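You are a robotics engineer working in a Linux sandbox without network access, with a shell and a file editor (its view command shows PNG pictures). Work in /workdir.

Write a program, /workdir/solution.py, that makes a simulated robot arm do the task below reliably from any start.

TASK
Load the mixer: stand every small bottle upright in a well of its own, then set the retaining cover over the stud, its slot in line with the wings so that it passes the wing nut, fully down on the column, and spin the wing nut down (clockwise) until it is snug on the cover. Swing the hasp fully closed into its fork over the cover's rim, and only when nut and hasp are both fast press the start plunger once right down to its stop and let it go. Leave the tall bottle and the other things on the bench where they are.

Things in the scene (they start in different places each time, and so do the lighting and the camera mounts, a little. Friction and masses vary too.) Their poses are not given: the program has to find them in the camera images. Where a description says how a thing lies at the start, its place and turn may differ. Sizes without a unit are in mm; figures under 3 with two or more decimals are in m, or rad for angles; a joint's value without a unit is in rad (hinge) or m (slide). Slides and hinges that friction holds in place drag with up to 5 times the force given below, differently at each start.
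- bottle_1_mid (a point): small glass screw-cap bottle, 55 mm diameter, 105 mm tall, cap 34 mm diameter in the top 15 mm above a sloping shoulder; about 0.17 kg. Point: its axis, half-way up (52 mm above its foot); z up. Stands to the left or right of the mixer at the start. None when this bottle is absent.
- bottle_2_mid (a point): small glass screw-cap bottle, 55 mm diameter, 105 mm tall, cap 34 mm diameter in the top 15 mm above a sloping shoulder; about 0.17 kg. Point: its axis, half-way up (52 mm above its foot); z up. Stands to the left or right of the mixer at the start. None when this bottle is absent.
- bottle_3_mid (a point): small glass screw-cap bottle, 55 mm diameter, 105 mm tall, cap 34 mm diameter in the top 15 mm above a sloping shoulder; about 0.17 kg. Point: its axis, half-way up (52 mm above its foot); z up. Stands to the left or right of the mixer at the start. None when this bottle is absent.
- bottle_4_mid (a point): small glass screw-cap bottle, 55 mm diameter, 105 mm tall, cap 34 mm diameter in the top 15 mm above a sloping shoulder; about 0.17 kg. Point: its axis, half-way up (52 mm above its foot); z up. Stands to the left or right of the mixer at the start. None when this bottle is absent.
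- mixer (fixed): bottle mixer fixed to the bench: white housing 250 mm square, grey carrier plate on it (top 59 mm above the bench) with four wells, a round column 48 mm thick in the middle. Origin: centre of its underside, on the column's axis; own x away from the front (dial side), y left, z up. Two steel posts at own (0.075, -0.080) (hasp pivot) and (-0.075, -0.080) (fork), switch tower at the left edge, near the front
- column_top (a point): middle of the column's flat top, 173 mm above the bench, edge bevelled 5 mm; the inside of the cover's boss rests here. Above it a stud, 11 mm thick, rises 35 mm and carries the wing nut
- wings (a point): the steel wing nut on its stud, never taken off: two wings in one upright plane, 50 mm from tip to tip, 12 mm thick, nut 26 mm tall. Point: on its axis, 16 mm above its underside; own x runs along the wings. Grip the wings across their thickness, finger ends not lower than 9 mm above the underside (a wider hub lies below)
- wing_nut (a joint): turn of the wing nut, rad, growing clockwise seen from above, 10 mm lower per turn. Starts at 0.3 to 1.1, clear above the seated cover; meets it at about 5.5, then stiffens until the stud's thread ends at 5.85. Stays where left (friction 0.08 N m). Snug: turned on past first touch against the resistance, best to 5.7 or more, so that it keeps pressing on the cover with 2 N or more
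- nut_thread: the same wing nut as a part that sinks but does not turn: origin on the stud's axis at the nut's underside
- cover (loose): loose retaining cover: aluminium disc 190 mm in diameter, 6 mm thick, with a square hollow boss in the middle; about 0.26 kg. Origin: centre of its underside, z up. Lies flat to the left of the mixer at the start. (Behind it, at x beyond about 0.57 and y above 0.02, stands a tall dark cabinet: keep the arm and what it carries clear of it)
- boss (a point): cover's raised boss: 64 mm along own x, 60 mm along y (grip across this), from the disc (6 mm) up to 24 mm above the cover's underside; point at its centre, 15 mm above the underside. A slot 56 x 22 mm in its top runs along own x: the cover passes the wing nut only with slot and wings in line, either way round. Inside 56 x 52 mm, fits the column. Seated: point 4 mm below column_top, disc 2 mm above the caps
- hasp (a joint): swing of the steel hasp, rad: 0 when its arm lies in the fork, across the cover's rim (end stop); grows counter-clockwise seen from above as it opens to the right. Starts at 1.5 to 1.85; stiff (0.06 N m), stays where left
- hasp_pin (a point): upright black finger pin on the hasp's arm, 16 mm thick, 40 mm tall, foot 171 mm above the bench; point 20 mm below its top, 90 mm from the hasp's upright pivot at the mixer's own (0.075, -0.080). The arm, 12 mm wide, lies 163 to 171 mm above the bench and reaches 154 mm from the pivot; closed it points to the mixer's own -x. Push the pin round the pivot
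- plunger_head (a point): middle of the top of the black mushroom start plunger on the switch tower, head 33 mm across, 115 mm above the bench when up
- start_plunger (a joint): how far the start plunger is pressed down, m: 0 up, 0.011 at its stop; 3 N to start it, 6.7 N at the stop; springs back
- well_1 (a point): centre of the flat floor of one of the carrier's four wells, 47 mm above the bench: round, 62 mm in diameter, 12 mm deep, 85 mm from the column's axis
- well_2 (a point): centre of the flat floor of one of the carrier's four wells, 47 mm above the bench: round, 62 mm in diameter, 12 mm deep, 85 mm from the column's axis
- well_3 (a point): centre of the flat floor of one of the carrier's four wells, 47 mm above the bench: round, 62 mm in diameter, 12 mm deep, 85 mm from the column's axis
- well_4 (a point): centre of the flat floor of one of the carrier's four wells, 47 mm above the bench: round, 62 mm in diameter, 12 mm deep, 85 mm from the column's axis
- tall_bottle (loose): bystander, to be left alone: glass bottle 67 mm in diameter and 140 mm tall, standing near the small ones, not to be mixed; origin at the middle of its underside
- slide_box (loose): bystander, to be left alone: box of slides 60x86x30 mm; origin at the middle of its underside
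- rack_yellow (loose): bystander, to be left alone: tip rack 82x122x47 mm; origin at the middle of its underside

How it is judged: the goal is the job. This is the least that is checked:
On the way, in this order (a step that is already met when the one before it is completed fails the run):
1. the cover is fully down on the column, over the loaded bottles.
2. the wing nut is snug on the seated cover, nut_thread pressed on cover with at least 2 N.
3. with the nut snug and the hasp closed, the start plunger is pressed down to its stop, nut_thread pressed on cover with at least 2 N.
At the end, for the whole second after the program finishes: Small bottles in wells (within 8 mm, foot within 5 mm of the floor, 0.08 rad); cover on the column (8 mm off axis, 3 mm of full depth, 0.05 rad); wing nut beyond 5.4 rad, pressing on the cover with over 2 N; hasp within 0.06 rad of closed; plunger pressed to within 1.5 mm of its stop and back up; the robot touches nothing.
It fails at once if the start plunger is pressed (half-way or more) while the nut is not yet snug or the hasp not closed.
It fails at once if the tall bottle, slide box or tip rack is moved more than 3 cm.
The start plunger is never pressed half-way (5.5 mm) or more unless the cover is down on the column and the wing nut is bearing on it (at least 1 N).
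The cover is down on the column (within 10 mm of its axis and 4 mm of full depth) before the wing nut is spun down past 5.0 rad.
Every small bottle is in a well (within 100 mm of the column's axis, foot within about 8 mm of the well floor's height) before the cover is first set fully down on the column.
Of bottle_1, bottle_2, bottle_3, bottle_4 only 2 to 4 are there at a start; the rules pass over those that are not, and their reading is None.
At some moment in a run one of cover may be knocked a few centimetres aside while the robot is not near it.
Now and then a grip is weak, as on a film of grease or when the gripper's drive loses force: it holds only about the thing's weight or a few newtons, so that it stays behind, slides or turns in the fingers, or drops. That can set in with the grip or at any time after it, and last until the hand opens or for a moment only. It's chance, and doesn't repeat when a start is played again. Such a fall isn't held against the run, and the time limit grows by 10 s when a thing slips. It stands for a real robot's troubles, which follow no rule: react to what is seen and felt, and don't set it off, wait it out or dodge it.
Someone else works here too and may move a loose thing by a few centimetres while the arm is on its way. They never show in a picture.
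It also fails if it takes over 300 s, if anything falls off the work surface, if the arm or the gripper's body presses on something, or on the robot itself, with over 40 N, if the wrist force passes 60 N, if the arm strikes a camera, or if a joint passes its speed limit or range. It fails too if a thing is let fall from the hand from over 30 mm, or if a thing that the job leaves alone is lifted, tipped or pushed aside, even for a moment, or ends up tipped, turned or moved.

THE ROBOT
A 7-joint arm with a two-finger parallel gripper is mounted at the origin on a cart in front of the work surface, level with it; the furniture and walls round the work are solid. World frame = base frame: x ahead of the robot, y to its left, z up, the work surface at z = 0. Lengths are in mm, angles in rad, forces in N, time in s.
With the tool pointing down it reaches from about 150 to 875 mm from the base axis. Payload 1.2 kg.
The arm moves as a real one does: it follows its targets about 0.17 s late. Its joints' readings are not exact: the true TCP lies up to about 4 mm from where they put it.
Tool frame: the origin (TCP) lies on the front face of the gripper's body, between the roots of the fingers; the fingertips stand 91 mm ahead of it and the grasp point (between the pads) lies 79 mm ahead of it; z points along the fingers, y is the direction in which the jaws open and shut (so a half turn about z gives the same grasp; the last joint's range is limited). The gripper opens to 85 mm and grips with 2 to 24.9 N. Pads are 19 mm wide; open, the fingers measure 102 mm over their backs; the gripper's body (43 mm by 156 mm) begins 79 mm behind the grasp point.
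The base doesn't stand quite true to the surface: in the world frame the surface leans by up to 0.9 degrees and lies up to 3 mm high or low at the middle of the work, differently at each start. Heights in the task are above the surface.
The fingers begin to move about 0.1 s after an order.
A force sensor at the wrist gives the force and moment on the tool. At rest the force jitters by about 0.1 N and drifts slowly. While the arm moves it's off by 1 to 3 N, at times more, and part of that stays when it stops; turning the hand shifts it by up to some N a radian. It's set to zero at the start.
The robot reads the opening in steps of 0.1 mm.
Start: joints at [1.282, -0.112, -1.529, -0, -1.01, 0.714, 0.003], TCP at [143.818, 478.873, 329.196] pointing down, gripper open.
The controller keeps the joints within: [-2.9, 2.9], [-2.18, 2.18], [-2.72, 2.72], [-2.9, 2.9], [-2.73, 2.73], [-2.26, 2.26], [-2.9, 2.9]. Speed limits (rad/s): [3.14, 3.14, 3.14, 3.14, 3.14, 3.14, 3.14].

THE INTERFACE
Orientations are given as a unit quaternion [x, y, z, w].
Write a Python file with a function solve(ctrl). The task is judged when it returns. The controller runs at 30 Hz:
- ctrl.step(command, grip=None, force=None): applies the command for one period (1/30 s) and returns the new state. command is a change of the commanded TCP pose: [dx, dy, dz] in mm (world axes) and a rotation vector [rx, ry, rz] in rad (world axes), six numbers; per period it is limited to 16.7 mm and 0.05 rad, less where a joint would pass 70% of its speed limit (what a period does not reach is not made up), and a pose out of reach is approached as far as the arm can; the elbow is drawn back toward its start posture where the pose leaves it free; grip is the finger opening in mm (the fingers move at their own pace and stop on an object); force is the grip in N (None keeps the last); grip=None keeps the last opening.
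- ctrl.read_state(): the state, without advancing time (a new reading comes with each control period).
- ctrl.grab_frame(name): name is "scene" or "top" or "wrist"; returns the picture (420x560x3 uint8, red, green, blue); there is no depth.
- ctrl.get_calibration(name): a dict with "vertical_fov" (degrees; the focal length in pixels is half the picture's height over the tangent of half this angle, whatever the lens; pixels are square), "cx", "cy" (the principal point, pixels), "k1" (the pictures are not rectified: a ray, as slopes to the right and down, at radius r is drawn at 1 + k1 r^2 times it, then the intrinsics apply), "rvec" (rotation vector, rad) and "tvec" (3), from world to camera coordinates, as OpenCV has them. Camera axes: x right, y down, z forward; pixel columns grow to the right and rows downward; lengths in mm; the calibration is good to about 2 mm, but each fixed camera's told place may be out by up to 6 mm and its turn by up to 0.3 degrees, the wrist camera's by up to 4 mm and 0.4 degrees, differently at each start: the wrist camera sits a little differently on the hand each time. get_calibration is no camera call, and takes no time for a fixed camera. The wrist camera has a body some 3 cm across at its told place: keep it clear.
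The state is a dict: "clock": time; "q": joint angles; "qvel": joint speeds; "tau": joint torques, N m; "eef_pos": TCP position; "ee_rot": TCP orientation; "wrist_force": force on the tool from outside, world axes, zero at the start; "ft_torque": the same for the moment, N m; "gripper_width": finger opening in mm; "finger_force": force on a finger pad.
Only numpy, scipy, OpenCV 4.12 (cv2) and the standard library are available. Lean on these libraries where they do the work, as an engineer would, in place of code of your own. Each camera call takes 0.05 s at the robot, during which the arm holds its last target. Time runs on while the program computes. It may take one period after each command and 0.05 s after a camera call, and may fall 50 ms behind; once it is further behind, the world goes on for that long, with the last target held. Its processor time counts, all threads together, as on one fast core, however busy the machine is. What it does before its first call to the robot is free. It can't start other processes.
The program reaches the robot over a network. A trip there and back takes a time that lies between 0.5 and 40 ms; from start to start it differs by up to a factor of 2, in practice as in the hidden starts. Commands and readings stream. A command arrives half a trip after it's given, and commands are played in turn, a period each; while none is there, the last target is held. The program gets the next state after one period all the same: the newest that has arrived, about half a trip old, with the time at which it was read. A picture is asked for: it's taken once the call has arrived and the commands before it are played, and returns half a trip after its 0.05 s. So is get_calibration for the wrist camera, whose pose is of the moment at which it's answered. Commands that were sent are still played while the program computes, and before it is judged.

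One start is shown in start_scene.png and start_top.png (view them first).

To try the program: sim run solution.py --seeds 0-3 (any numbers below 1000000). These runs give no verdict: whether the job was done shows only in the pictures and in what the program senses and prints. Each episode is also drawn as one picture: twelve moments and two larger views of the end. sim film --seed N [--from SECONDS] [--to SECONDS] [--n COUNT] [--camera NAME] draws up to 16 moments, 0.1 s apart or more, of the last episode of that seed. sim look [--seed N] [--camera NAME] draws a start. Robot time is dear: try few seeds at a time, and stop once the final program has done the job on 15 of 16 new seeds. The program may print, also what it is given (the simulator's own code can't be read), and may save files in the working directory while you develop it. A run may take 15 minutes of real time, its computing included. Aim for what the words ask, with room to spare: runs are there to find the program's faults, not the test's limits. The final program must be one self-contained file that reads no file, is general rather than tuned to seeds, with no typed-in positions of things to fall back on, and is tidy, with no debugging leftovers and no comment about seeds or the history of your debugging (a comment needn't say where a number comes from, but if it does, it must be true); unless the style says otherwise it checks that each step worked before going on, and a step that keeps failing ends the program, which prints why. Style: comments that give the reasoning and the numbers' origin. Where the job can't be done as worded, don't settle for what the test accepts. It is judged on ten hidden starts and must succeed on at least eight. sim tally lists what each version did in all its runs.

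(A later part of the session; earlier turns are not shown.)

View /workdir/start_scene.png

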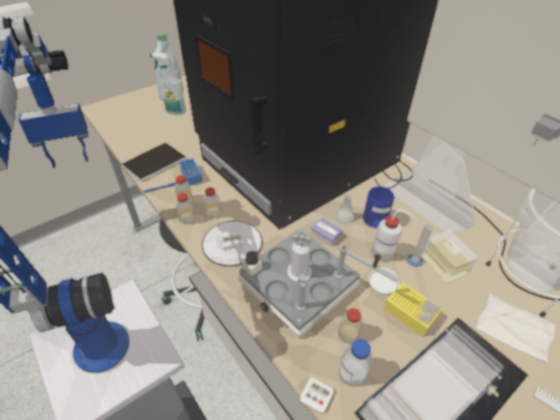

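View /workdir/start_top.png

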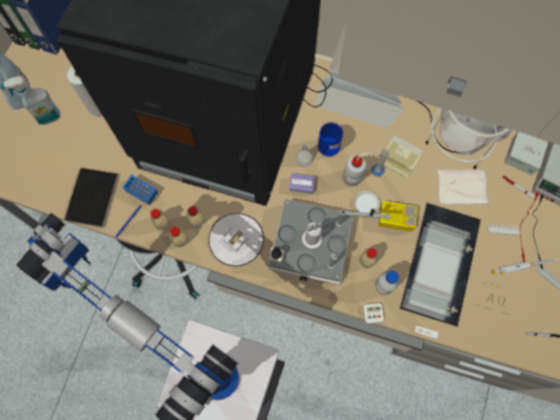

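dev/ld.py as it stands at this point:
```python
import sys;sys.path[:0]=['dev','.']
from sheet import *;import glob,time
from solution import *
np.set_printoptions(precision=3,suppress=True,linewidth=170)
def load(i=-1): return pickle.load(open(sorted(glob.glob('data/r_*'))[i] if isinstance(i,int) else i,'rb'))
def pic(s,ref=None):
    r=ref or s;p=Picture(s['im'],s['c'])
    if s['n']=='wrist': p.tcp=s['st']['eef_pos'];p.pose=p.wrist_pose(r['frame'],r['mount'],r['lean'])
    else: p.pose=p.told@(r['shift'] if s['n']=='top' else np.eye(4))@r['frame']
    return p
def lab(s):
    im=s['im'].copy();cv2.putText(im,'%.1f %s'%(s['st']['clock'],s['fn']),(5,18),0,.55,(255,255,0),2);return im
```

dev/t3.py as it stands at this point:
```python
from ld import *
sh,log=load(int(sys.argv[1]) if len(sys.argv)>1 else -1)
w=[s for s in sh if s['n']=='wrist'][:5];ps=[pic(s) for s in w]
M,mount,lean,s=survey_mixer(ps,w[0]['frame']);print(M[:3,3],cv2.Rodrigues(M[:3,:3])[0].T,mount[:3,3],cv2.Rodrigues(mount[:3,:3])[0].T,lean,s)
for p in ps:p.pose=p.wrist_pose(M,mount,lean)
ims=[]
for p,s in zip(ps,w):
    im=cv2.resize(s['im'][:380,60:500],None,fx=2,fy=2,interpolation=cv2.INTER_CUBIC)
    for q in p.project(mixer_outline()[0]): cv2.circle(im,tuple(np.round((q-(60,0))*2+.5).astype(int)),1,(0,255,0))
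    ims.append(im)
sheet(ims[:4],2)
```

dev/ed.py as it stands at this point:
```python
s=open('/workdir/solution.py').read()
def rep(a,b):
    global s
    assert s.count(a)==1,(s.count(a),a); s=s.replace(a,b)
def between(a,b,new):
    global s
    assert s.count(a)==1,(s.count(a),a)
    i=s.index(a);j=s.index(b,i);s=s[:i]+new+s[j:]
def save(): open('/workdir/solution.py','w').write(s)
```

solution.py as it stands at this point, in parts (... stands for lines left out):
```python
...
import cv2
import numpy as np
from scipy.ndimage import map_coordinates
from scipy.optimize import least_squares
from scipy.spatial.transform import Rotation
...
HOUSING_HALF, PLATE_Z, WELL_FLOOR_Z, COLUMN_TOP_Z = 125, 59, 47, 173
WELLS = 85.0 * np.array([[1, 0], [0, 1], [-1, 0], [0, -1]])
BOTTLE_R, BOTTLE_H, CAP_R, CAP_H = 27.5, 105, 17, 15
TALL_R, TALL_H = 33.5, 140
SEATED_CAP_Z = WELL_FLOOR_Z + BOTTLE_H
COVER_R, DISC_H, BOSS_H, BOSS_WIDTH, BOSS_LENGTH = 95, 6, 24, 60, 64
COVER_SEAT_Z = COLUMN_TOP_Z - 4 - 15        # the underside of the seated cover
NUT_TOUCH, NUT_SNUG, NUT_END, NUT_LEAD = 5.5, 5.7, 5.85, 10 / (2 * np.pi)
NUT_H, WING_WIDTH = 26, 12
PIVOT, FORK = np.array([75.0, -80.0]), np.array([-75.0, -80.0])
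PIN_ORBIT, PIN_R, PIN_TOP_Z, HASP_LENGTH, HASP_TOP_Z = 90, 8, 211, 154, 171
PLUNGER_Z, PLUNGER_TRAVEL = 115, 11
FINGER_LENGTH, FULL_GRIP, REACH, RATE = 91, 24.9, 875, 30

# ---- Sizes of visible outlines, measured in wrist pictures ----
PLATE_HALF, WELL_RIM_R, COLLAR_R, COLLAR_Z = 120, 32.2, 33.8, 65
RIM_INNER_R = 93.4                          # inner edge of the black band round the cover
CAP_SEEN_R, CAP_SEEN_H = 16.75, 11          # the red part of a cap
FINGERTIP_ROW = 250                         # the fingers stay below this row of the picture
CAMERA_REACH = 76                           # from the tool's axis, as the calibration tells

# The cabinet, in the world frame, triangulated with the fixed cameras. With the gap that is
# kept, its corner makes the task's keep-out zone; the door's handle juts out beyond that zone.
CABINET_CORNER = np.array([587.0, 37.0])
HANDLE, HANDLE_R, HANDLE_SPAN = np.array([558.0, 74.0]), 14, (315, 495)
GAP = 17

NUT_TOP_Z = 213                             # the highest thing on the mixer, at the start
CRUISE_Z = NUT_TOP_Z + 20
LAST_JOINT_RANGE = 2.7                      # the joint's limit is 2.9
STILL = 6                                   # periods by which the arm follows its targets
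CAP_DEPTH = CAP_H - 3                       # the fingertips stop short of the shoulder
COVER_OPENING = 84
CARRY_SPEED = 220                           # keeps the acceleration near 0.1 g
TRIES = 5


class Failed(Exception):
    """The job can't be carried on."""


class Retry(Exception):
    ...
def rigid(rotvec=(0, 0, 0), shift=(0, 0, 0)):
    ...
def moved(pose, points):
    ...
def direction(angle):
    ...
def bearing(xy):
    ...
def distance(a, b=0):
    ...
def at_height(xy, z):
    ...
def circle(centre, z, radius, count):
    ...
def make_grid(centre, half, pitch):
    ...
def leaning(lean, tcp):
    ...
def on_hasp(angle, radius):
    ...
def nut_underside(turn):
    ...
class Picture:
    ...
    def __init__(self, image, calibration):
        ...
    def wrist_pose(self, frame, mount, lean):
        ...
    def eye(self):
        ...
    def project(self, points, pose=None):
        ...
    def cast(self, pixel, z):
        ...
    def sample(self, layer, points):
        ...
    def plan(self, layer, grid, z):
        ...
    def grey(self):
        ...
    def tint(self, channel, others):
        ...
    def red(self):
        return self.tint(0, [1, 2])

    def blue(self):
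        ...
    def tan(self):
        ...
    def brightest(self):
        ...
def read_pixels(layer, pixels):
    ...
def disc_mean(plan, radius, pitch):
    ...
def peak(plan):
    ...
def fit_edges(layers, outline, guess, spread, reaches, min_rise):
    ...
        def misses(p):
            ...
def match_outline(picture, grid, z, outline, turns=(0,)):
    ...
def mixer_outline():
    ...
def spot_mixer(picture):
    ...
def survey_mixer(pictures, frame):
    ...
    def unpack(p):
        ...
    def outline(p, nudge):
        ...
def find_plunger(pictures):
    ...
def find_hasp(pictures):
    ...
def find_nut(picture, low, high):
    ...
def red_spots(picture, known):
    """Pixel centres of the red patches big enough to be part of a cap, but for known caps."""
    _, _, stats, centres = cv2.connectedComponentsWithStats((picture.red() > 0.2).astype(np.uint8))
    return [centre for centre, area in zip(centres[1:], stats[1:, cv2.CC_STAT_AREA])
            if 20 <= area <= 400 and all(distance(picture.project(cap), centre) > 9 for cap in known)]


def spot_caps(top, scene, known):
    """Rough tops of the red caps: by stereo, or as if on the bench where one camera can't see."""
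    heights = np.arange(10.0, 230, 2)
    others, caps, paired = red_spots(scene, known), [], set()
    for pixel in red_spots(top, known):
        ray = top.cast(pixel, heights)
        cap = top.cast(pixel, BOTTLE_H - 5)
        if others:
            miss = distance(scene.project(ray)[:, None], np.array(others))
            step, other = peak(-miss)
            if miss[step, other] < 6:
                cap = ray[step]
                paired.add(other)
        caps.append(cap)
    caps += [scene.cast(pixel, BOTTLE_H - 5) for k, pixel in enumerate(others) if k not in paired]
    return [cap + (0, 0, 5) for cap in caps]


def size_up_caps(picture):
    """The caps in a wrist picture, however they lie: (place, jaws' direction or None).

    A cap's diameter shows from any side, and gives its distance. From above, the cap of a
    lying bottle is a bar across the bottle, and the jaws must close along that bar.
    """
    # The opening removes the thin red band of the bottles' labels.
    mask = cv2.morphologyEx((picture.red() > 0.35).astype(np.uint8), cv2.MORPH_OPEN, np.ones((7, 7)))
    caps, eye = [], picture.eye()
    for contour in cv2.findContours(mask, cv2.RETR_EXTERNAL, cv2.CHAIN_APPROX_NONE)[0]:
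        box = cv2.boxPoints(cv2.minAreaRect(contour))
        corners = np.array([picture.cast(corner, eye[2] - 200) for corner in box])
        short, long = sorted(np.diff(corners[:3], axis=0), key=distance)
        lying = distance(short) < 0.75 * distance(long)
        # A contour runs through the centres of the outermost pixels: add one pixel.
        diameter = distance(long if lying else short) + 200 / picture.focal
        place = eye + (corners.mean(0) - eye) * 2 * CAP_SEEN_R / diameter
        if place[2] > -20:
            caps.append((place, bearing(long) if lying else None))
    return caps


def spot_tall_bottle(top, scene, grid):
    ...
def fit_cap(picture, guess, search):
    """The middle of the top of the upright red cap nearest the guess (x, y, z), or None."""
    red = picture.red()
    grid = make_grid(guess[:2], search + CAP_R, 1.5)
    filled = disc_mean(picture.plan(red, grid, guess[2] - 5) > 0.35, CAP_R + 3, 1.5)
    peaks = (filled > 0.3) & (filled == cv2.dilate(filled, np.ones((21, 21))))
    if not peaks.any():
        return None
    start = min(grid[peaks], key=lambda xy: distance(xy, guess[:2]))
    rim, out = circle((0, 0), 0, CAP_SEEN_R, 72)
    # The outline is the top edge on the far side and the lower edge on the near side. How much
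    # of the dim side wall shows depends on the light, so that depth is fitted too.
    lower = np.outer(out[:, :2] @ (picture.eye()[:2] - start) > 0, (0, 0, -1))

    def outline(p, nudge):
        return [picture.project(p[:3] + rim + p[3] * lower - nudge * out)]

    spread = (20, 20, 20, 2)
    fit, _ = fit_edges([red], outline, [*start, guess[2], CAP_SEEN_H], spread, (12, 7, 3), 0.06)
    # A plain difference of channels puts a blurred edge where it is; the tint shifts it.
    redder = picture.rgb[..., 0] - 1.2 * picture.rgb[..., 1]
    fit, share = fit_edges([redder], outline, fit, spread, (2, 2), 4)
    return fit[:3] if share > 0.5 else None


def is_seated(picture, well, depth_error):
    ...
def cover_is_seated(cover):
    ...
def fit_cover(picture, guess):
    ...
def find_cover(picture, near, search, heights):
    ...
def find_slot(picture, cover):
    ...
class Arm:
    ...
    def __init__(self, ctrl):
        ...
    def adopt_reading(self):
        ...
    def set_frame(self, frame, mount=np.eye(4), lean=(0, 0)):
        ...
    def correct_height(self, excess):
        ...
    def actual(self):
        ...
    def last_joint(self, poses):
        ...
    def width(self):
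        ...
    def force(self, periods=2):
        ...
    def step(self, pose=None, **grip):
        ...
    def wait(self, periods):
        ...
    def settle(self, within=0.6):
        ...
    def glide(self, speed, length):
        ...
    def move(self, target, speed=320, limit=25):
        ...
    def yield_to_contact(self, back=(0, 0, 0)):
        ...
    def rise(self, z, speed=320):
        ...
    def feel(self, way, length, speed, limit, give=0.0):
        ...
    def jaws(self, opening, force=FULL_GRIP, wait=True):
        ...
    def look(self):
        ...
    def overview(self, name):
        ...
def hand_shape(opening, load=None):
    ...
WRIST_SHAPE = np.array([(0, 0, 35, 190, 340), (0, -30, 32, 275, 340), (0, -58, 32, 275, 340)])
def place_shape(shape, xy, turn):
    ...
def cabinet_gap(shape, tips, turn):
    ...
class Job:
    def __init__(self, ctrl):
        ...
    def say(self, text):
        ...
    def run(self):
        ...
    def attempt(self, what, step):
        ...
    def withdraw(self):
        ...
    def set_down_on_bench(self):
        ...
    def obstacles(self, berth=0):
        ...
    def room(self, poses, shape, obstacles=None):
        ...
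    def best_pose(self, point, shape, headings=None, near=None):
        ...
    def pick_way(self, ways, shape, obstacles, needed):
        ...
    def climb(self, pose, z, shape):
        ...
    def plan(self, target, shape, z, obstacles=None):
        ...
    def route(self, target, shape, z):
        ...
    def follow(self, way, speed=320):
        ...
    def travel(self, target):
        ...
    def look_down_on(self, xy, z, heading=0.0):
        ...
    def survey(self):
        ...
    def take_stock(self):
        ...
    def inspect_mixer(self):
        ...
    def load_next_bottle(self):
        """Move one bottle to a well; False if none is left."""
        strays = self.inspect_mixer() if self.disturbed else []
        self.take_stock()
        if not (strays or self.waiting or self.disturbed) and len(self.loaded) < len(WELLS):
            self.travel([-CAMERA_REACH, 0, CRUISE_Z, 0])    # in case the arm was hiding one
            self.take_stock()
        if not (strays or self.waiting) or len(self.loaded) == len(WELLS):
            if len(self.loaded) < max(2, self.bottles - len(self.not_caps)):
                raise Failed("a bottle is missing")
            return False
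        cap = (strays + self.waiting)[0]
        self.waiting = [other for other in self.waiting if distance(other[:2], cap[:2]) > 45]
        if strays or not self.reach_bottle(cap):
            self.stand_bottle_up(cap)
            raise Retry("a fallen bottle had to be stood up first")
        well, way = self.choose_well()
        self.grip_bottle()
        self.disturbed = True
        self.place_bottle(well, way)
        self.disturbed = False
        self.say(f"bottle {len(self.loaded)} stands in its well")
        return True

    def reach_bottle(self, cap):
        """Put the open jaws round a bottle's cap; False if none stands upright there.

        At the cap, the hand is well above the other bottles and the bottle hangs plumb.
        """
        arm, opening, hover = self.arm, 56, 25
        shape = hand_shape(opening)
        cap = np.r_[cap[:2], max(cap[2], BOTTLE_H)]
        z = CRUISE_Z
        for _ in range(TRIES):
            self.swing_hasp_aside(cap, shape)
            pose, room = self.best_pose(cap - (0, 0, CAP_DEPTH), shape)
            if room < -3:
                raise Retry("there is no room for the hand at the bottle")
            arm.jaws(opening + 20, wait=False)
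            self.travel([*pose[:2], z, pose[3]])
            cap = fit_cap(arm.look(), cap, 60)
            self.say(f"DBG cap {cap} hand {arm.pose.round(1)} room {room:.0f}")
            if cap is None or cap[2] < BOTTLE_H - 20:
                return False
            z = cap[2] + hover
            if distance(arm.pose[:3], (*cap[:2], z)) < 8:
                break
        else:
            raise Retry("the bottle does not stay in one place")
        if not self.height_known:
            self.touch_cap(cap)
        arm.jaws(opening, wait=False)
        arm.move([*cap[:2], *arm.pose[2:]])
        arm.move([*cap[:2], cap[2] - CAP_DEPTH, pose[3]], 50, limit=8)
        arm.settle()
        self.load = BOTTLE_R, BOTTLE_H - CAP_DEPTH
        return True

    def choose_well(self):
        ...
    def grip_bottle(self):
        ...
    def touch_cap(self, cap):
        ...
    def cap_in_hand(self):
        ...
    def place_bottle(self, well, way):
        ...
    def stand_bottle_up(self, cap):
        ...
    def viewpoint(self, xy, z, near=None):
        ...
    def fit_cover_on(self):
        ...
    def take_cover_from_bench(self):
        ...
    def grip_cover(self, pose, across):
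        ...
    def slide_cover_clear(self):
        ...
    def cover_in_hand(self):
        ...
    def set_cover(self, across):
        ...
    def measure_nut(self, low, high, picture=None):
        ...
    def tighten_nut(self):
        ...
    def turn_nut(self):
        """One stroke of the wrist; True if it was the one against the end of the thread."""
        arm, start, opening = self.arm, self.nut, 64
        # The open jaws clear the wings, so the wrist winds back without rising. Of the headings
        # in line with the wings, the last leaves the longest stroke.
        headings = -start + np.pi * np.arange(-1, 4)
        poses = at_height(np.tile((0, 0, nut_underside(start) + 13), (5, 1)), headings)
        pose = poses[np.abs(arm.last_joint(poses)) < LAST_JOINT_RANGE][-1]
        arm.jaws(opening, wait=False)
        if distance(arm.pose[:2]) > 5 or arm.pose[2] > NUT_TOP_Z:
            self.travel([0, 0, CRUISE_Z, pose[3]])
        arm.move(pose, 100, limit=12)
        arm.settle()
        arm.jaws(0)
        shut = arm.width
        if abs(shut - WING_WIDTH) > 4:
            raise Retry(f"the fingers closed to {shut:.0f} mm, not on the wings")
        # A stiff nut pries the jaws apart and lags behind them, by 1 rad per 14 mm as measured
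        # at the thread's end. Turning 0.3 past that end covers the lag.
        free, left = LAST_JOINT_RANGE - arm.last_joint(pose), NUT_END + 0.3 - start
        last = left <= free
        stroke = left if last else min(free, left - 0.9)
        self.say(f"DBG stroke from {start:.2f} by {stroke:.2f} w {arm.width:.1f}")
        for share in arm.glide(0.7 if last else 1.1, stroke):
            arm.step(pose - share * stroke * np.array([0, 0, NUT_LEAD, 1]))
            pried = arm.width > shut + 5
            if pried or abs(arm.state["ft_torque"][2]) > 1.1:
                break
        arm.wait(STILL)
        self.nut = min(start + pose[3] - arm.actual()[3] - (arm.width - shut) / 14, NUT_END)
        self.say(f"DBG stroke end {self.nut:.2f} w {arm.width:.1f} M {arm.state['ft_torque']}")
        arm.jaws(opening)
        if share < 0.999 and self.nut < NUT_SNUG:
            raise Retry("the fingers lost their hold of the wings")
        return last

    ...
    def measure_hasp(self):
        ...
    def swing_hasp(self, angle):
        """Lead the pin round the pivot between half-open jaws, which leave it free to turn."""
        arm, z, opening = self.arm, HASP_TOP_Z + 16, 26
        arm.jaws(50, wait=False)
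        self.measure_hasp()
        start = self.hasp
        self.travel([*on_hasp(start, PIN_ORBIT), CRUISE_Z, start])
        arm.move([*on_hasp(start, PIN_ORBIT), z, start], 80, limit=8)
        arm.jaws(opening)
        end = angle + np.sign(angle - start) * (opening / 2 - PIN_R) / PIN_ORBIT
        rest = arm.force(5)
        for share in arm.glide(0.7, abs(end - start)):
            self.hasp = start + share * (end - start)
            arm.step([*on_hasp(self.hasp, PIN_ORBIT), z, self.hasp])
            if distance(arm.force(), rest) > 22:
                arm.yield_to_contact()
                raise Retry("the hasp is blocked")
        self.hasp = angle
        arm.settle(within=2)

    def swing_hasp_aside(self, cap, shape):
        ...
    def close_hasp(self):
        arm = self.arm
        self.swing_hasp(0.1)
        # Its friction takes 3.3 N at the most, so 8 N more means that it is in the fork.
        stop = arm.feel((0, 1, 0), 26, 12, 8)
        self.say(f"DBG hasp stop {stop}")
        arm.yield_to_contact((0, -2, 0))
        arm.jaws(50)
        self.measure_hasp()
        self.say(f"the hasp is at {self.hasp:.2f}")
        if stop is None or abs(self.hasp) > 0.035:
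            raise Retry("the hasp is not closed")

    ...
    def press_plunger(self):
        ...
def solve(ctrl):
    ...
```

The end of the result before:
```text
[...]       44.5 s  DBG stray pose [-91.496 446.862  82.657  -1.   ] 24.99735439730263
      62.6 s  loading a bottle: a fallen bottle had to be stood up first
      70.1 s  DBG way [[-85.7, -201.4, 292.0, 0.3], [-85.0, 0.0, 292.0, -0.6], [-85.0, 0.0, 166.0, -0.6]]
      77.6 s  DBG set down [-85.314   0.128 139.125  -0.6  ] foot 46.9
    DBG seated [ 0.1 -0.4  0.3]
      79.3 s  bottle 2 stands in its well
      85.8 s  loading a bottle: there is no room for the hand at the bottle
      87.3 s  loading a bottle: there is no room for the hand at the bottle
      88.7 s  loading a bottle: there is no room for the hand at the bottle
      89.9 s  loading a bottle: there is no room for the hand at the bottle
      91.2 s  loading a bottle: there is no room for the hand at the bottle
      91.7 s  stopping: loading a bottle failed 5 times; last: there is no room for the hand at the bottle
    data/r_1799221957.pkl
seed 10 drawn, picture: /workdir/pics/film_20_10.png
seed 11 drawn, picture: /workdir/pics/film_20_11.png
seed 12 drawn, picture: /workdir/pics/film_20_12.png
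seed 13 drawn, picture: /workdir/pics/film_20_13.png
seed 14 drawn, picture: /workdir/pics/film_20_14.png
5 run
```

```bash
cd /workdir; sed -n '/^seed 14: ran/,$p' dev/b1.txt | grep "stock\|DBG cap\|hand\b" | cut -c1-200; sed -n '/^seed 13: ran/,/^seed 14/p' dev/b1.txt | grep "DBG cap\|in hand" | head -12; cat > dev/t3.py <<'E'
from ld import *
sh,log=load('data/r_1799221957.pkl')
sheet([lab(s) for s in sh if s['n']=='wrist' and (s['st']['clock']>38 and 'cap_in' not in s['fn'])][:9])
sh,log=load('data/r_1799221863.pkl')
for l in log[::2]:
    s=l[2]
    if 27.3<s['clock']<29: print('%.2f'%s['clock'],l[0],s['eef_pos'],s['wrist_force'],round(s['gripper_width'],1),round(s['finger_force'],1))
E
python3 dev/t3.py
```

View /workdir/pics/z.png

```text
       0.0 s  DBG stock [[-82.0, -208.0, 101.0], [-91.0, 438.0, 105.0], [19.0, 477.0, 101.0], [-44.0, 539.0, 103.0]] tall [  24 -267] 1.55
      16.8 s  DBG stock [[-88.0, -206.0, 121.0], [-96.0, 432.0, 125.0], [14.0, 470.0, 119.0], [-49.0, 532.0, 123.0]] tall [  18 -258] 1.28
      19.9 s  DBG cap [ -88.206 -203.04   101.434] hand [ -87.8 -206.   233.     0. ] room 55
      22.1 s  DBG cap [ -87.289 -202.479  103.87 ] hand [ -88.2 -203.   126.4    0.3] room 27
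      27.5 s  DBG in hand [-0.9 -0.1 10.5] w 32.5
      31.1 s  DBG in hand [-0.7 -0.1 10.8] w 32.5
      34.4 s  DBG in hand [-0.8 -0.1 10.8] w 32.5
      36.1 s  DBG stock [[-96.0, 432.0, 125.0], [14.0, 470.0, 119.0], [-48.0, 532.0, 121.0]] tall [  18 -258] 1.28
      40.6 s  DBG cap None hand [-95.5 431.8 233.   -0.8] room 43
      64.1 s  DBG stock [[-86.0, -205.0, 121.0], [14.0, 470.0, 119.0], [-48.0, 532.0, 121.0]] tall [  18 -258] 0.75
      65.2 s  DBG cap [ -86.192 -201.911  103.009] hand [ -86.  -204.8  233.     0.3] room 45
      67.1 s  DBG cap [ -85.739 -201.442  103.539] hand [ -86.2 -201.9  128.     0.3] room 26
      70.1 s  DBG in hand [-0.4 -0.2 11.3] w 32.5
      74.6 s  DBG in hand [-0.3 -0.2 11.8] w 32.5
      77.6 s  DBG in hand [-0.2 -0.3 12. ] w 32.5
      79.3 s  DBG stock [[14.0, 470.0, 119.0], [-49.0, 532.0, 123.0]] tall [  18 -258] 1.28
      85.8 s  DBG cap [-44.118 547.065 103.368] hand [ 13.9 470.4 233.    2.5] room 24
      85.8 s  loading a bottle: there is no room for the hand at the bottle
      86.3 s  DBG stock [[10.0, 469.0, 121.0], [-51.0, 526.0, 127.0]] tall [  18 -258] 1.30
      87.3 s  DBG cap [-44.159 546.973 103.442] hand [ 10.4 469.4 233.    2.5] room 27
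      87.3 s  loading a bottle: there is no room for the hand at the bottle
      87.8 s  DBG stock [[9.0, 470.0, 121.0], [-53.0, 525.0, 127.0]] tall [  18 -258] 1.28
      88.7 s  DBG cap [-44.031 547.133 102.671] hand [  9.1 469.7 233.    2.5] room 28
      88.7 s  loading a bottle: there is no room for the hand at the bottle
      89.2 s  DBG stock [[9.0, 471.0, 119.0], [-54.0, 525.0, 127.0]] tall [  18 -258] 1.28
      89.9 s  DBG cap [-44.007 547.024 103.396] hand [  9.2 470.8 233.    2.5] room 28
      89.9 s  loading a bottle: there is no room for the hand at the bottle
      90.5 s  DBG stock [[9.0, 470.0, 121.0], [-54.0, 525.0, 127.0]] tall [  18 -258] 1.28
      91.2 s  DBG cap [-44.115 547.119 102.516] hand [  8.5 469.6 233.    2.5] room 29
      91.2 s  loading a bottle: there is no room for the hand at the bottle
      91.7 s  stopping: loading a bottle failed 5 times; last: there is no room for the hand at the bottle
      20.3 s  DBG cap [ -22.832 -260.643  101.28 ] hand [ -29.7 -262.5  233.     0. ] room 86
      22.4 s  DBG cap [ -22.106 -260.293  103.421] hand [ -22.8 -260.6  126.3    0. ] room 74
      28.0 s  DBG in hand [-1.2 -0.  10. ] w 32.2
      35.1 s  DBG cap [ -32.919 -252.97   101.779] hand [ -40.6 -255.   233.     0. ] room 75
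      37.7 s  DBG cap [ -32.343 -252.616  103.597] hand [ -32.9 -253.   126.8    0. ] room 72
      40.3 s  DBG in hand [-1.4  0.   9.7] w 32.4
      43.2 s  DBG in hand [-0.7  0.2 10.8] w 32.4
      46.6 s  DBG in hand [-0.8  0.2 10.9] w 32.4
      52.5 s  DBG cap [-148.334  480.044  103.492] hand [-137.   502.4  233.    -0.9] room 25
      55.0 s  DBG cap [-148.126  478.812  105.979] hand [-148.3  480.   128.5   -1.7] room 28
      57.6 s  DBG in hand [-1.5 -0.1  9.7] w 32.1
      63.1 s  DBG in hand [-1.2 -0.  10. ] w 32.1
27.33 [ -22.106 -260.293   91.421    0.   ] [ 494.646 -390.451  185.784] [1.587 0.818 0.365] 55.9 0.0
27.40 [ -22.106 -260.293   91.421    0.   ] [ 494.631 -390.468  185.725] [1.477 1.008 0.252] 55.9 0.0
27.47 [ -22.106 -260.293   91.421    0.   ] [ 494.617 -390.493  185.686] [1.524 0.852 0.215] 55.9 0.0
27.53 [ -22.106 -260.293   91.421    0.   ] [ 494.617 -390.488  185.653] [1.503 0.834 0.199] 53.2 0.0
27.60 [ -22.106 -260.293   91.421    0.   ] [ 494.622 -390.488  185.636] [1.562 0.809 0.255] 46.0 0.0
27.67 [ -22.106 -260.293   91.421    0.   ] [ 494.616 -390.494  185.611] [1.579 0.883 0.26 ] 37.6 0.0
27.73 [ -22.106 -260.293   91.421    0.   ] [ 494.62  -390.582  185.593] [1.272 0.931 0.672] 32.2 24.9
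27.80 [ -22.106 -260.293   91.421    0.   ] [ 494.632 -390.568  185.591] [1.464 0.847 0.296] 32.2 24.9
27.87 [ -22.106 -260.293   91.421    0.   ] [ 494.627 -390.583  185.588] [1.319 0.81  0.198] 32.2 24.9
27.93 [ -22.106 -260.293   91.421    0.   ] [ 494.622 -390.589  185.589] [1.416 0.89  0.26 ] 32.2 24.9
28.07 [ -22.106 -260.293   91.46     0.   ] [ 494.621 -390.594  185.584] [1.512 0.893 0.132] 32.2 24.9
28.14 [ -22.106 -260.293   92.15     0.   ] [ 494.618 -390.599  185.59 ] [1.489 0.932 0.332] 32.2 24.9
28.21 [ -22.106 -260.293   94.828    0.   ] [ 494.616 -390.601  185.59 ] [1.474 1.014 0.266] 32.2 24.9
28.27 [ -22.106 -260.293  100.714    0.   ] [ 494.605 -390.591  185.59 ] [1.525 0.817 0.13 ] 32.2 24.9
28.34 [ -22.106 -260.293  110.1      0.   ] [ 494.081 -390.241  185.634] [ 2.21   0.291 -1.355] 32.2 24.8
28.41 [ -22.106 -260.293  122.158    0.   ] [ 491.913 -388.47   186.942] [ 1.42   0.123 -2.723] 32.2 24.8
28.48 [ -22.106 -260.293  135.263    0.   ] [ 491.132 -387.957  193.767] [ 0.71   2.484 -2.304] 31.5 24.8
28.54 [ -22.106 -260.293  147.321    0.   ] [ 493.358 -389.419  206.377] [1.609 2.086 1.393] 16.2 0.0
28.61 [ -22.106 -260.293  147.321    0.   ] [ 495.38  -390.945  220.509] [ 1.338  0.039 -0.472] 4.2 0.0
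28.68 [ -22.106 -260.293  147.321    0.   ] [ 495.452 -390.976  232.323] [2.11  0.682 0.817] 1.9 0.0
28.74 [ -22.106 -260.293  147.321    0.   ] [ 495.65  -391.147  238.497] [ 1.146  0.136 -0.564] 7.6 0.0
28.81 [ -22.106 -260.293  147.321    0.   ] [ 495.579 -391.091  240.515] [ 1.758  0.759 -0.102] 15.6 0.0
28.88 [ -22.106 -260.293  147.321    0.   ] [ 495.038 -390.668  240.805] [ 1.113  0.819 -0.109] 24.0 0.0
28.94 [ -22.106 -260.293  147.321    0.   ] [ 494.734 -390.463  240.788] [1.506 0.72  0.031] 32.7 0.0
```

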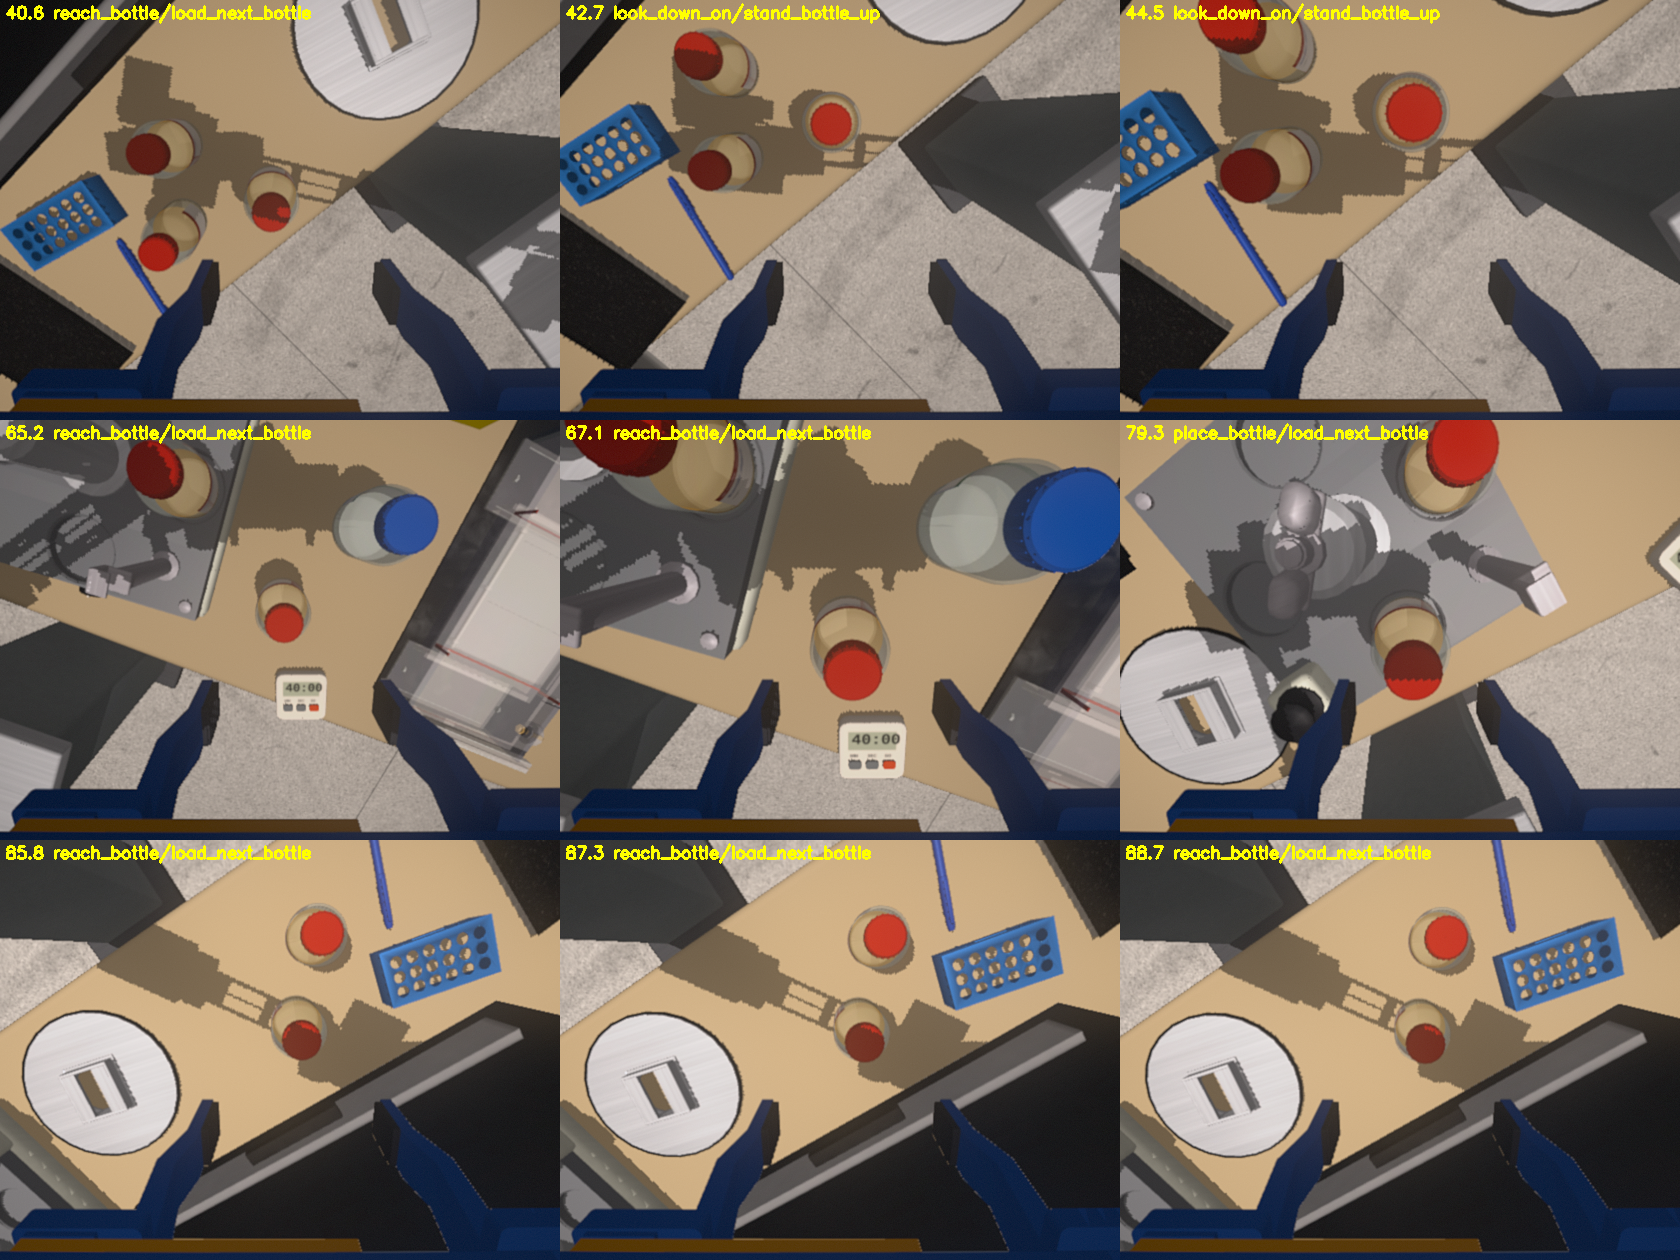

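```bash
cd /workdir/dev; python3 - <<'E'
from ed import *
import ed
rep('''        return self.tint(0, [1, 2])
''','''        """Like a tint, less any yellow, so that the tan bench and the liquids come to nothing."""
        r, g, b = np.moveaxis(self.rgb, 2, 0)
        return (r - np.maximum(g, b) - np.maximum(g - b, 0)) / (r + g + 20)
''')
rep("(picture.red() > 0.2)","(picture.red() > RED)")
rep("(picture.red() > 0.35)","(picture.red() > RED)")
rep("grid, guess[2] - 5) > 0.35,","grid, guess[2] - 5) > RED,")
rep("FINGERTIP_ROW = 250 ","RED = 0.15                                  # half the redness of a cap in shadow and glare\nFINGERTIP_ROW = 250 ")
rep('''    peaks = (filled > 0.3) & (filled == cv2.dilate(filled, np.ones((21, 21))))
''','''    peaks = ((filled > 0.3) & (filled == cv2.dilate(filled, np.ones((21, 21))))
             & (distance(grid, guess[:2]) < search))
''')
rep('''            if miss[step, other] < 6:
                cap = ray[step]
''','''            if miss[step, other] < 7:
                # Stereo is good to some 20 mm in height: enough to tell a standing bottle.
                cap = cap if abs(heights[step] - cap[2]) < 35 else ray[step]
''')
rep('''            if cap is None or cap[2] < BOTTLE_H - 20:
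                return False
''','''            if cap is None or cap[2] < BOTTLE_H - 25:
                return False
            self.strike_off(cap)
''')
rep('''        self.waiting = [other for other in self.waiting if distance(other[:2], cap[:2]) > 45]
        if strays''','''        self.strike_off(cap)
        if strays''')
rep('''    def reach_bottle(self, cap):''','''    def strike_off(self, cap):
        self.waiting = [other for other in self.waiting if distance(other[:2], cap[:2]) > 45]

    def reach_bottle(self, cap):''')
rep('''        self.say(f"the hasp is at {self.hasp:.2f}")
        if stop is None or abs(self.hasp) > 0.035:
            raise Retry("the hasp is not closed")
''','''        if stop is None:
            raise Retry("the hasp met no stop")
        # The place of the stop gives the angle best; the look shows that the hasp stayed there.
        felt = (FORK[1] - stop[1] + PIN_SLACK) / PIN_ORBIT
        self.say(f"the hasp is at {felt:.2f} by feel and {self.hasp:.2f} by sight")
        if felt > 0.03 or self.hasp > 0.06:
            raise Retry("the hasp is not closed")
''')
rep("arm, z, opening = self.arm, HASP_TOP_Z + 16, 26","arm, z = self.arm, HASP_TOP_Z + 16")
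rep('''        arm.jaws(opening)
        end = angle + np.sign(angle - start) * (opening / 2 - PIN_R) / PIN_ORBIT''','''        arm.jaws(2 * (PIN_R + PIN_SLACK))
        end = angle + np.sign(angle - start) * PIN_SLACK / PIN_ORBIT''')
rep("COVER_OPENING = 84\n","COVER_OPENING = 84\nPIN_SLACK = 5                               # between the hasp's pin and each jaw\n")
save()
E
cd ..; cat > dev/t9.py <<'E'
from ld import *
ims=[]
for f in sorted(glob.glob('data/r_*'))[5:]:
    sh,log=load(f);out=[];mins=[];dz=[]
    for s in sh:
        if s['n']=='wrist' and ('reach_b' in s['fn'] or 'grip_b' in s['fn']):
            p=pic(s);c=fit_cap(p,np.r_[s['pose'][:2],105],60)
            if c is None: out.append('None');continue
            out.append('%.0f'%c[2]);v=p.sample(p.red(),circle(c[:2],c[2],10,20)[0]);mins.append(np.nanmin(v) if np.isfinite(v).any() else 9)
    top,sc=[pic([s for s in sh if s['n']==n][-1 if 0 else 2],[s for s in sh if s['n']=='wrist'][6]) for n in ('top',)]+[pic([s for s in sh if s['n']=='scene'][1],[s for s in sh if s['n']=='wrist'][6])]
    print(f,'min red %.2f'%min(mins or [9]),' '.join(out));print('    ',np.round(spot_caps(top,sc,[])).astype(int).tolist())
    ims+=[np.dstack([np.clip(q.red()*255/.3,0,255).astype(np.uint8)]*3)//4*3+q.rgb.astype(np.uint8)//4 for q in (top,sc)]
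sheet(ims[-12:],4)
E
python3 dev/t9.py 2>&1 | grep -v Warn
```

View /workdir/pics/z.png

```text
data/r_1799220648.pkl min red 9.00 
     [[273, -128, 151], [336, -664, 105], [303, -769, 105], [-30, 462, 105], [46, -278, 105], [-41, -281, 105]]
data/r_1799221077.pkl min red 0.36 100 102 100 103 104 107
     [[312, -55, 105], [467, -567, 105], [-175, 454, 105], [77, -191, 105], [4, -239, 105]]
data/r_1799221181.pkl min red 0.46 99 103
     [[298, -77, 143], [410, -610, 105], [0, 412, 105], [-46, 496, 105], [387, -718, 105], [31, -187, 105], [155, -700, 105], [-67, -187, 105]]
data/r_1799221359.pkl min red 0.58 95 102 97 102 100 103 102 99 102
     [[278, -118, 159], [367, -656, 105], [7, 424, 105], [-96, -221, 105]]
data/r_1799221497.pkl min red 0.59 99 103 103 None None None
     [[279, -118, 157], [366, -657, 105], [7, 424, 105], [-95, -221, 105]]
data/r_1799221657.pkl min red 0.59 99 103 103 None 101 103
     [[279, -118, 157], [367, -656, 105], [7, 424, 105], [-95, -222, 105]]
data/r_1799221836.pkl min red 0.58 100 103 101 104
     [[326, -43, 105], [485, -555, 105], [475, -665, 105], [-98, 436, 105], [-26, -271, 105]]
data/r_1799221859.pkl min red 0.55 98 102 101 105 102 106
     [[278, -54, 163], [447, -570, 105], [431, -678, 105], [-170, 556, 105], [-166, 348, 105], [-44, -193, 105]]
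data/r_1799221863.pkl min red 0.34 101 103 102 104 104 106
     [[281, -76, 151], [436, -598, 105], [-137, 502, 105], [419, -708, 105], [-28, -263, 105]]
data/r_1799221888.pkl min red 0.56 97 103 98 102 101 105 101 105
     [[296, -74, 149], [456, -594, 105], [444, -702, 105], [-159, 521, 105], [-173, 436, 105], [47, -296, 105], [-45, -217, 105]]
data/r_1799221957.pkl min red 0.24 102 104 104 103 104 103 105 105 105 103
     [[273, -103, 159], [355, -641, 105], [325, -747, 105], [18, 474, 105], [-44, 538, 105], [-90, 437, 105], [90, -716, 105], [-83, -208, 105]]
```

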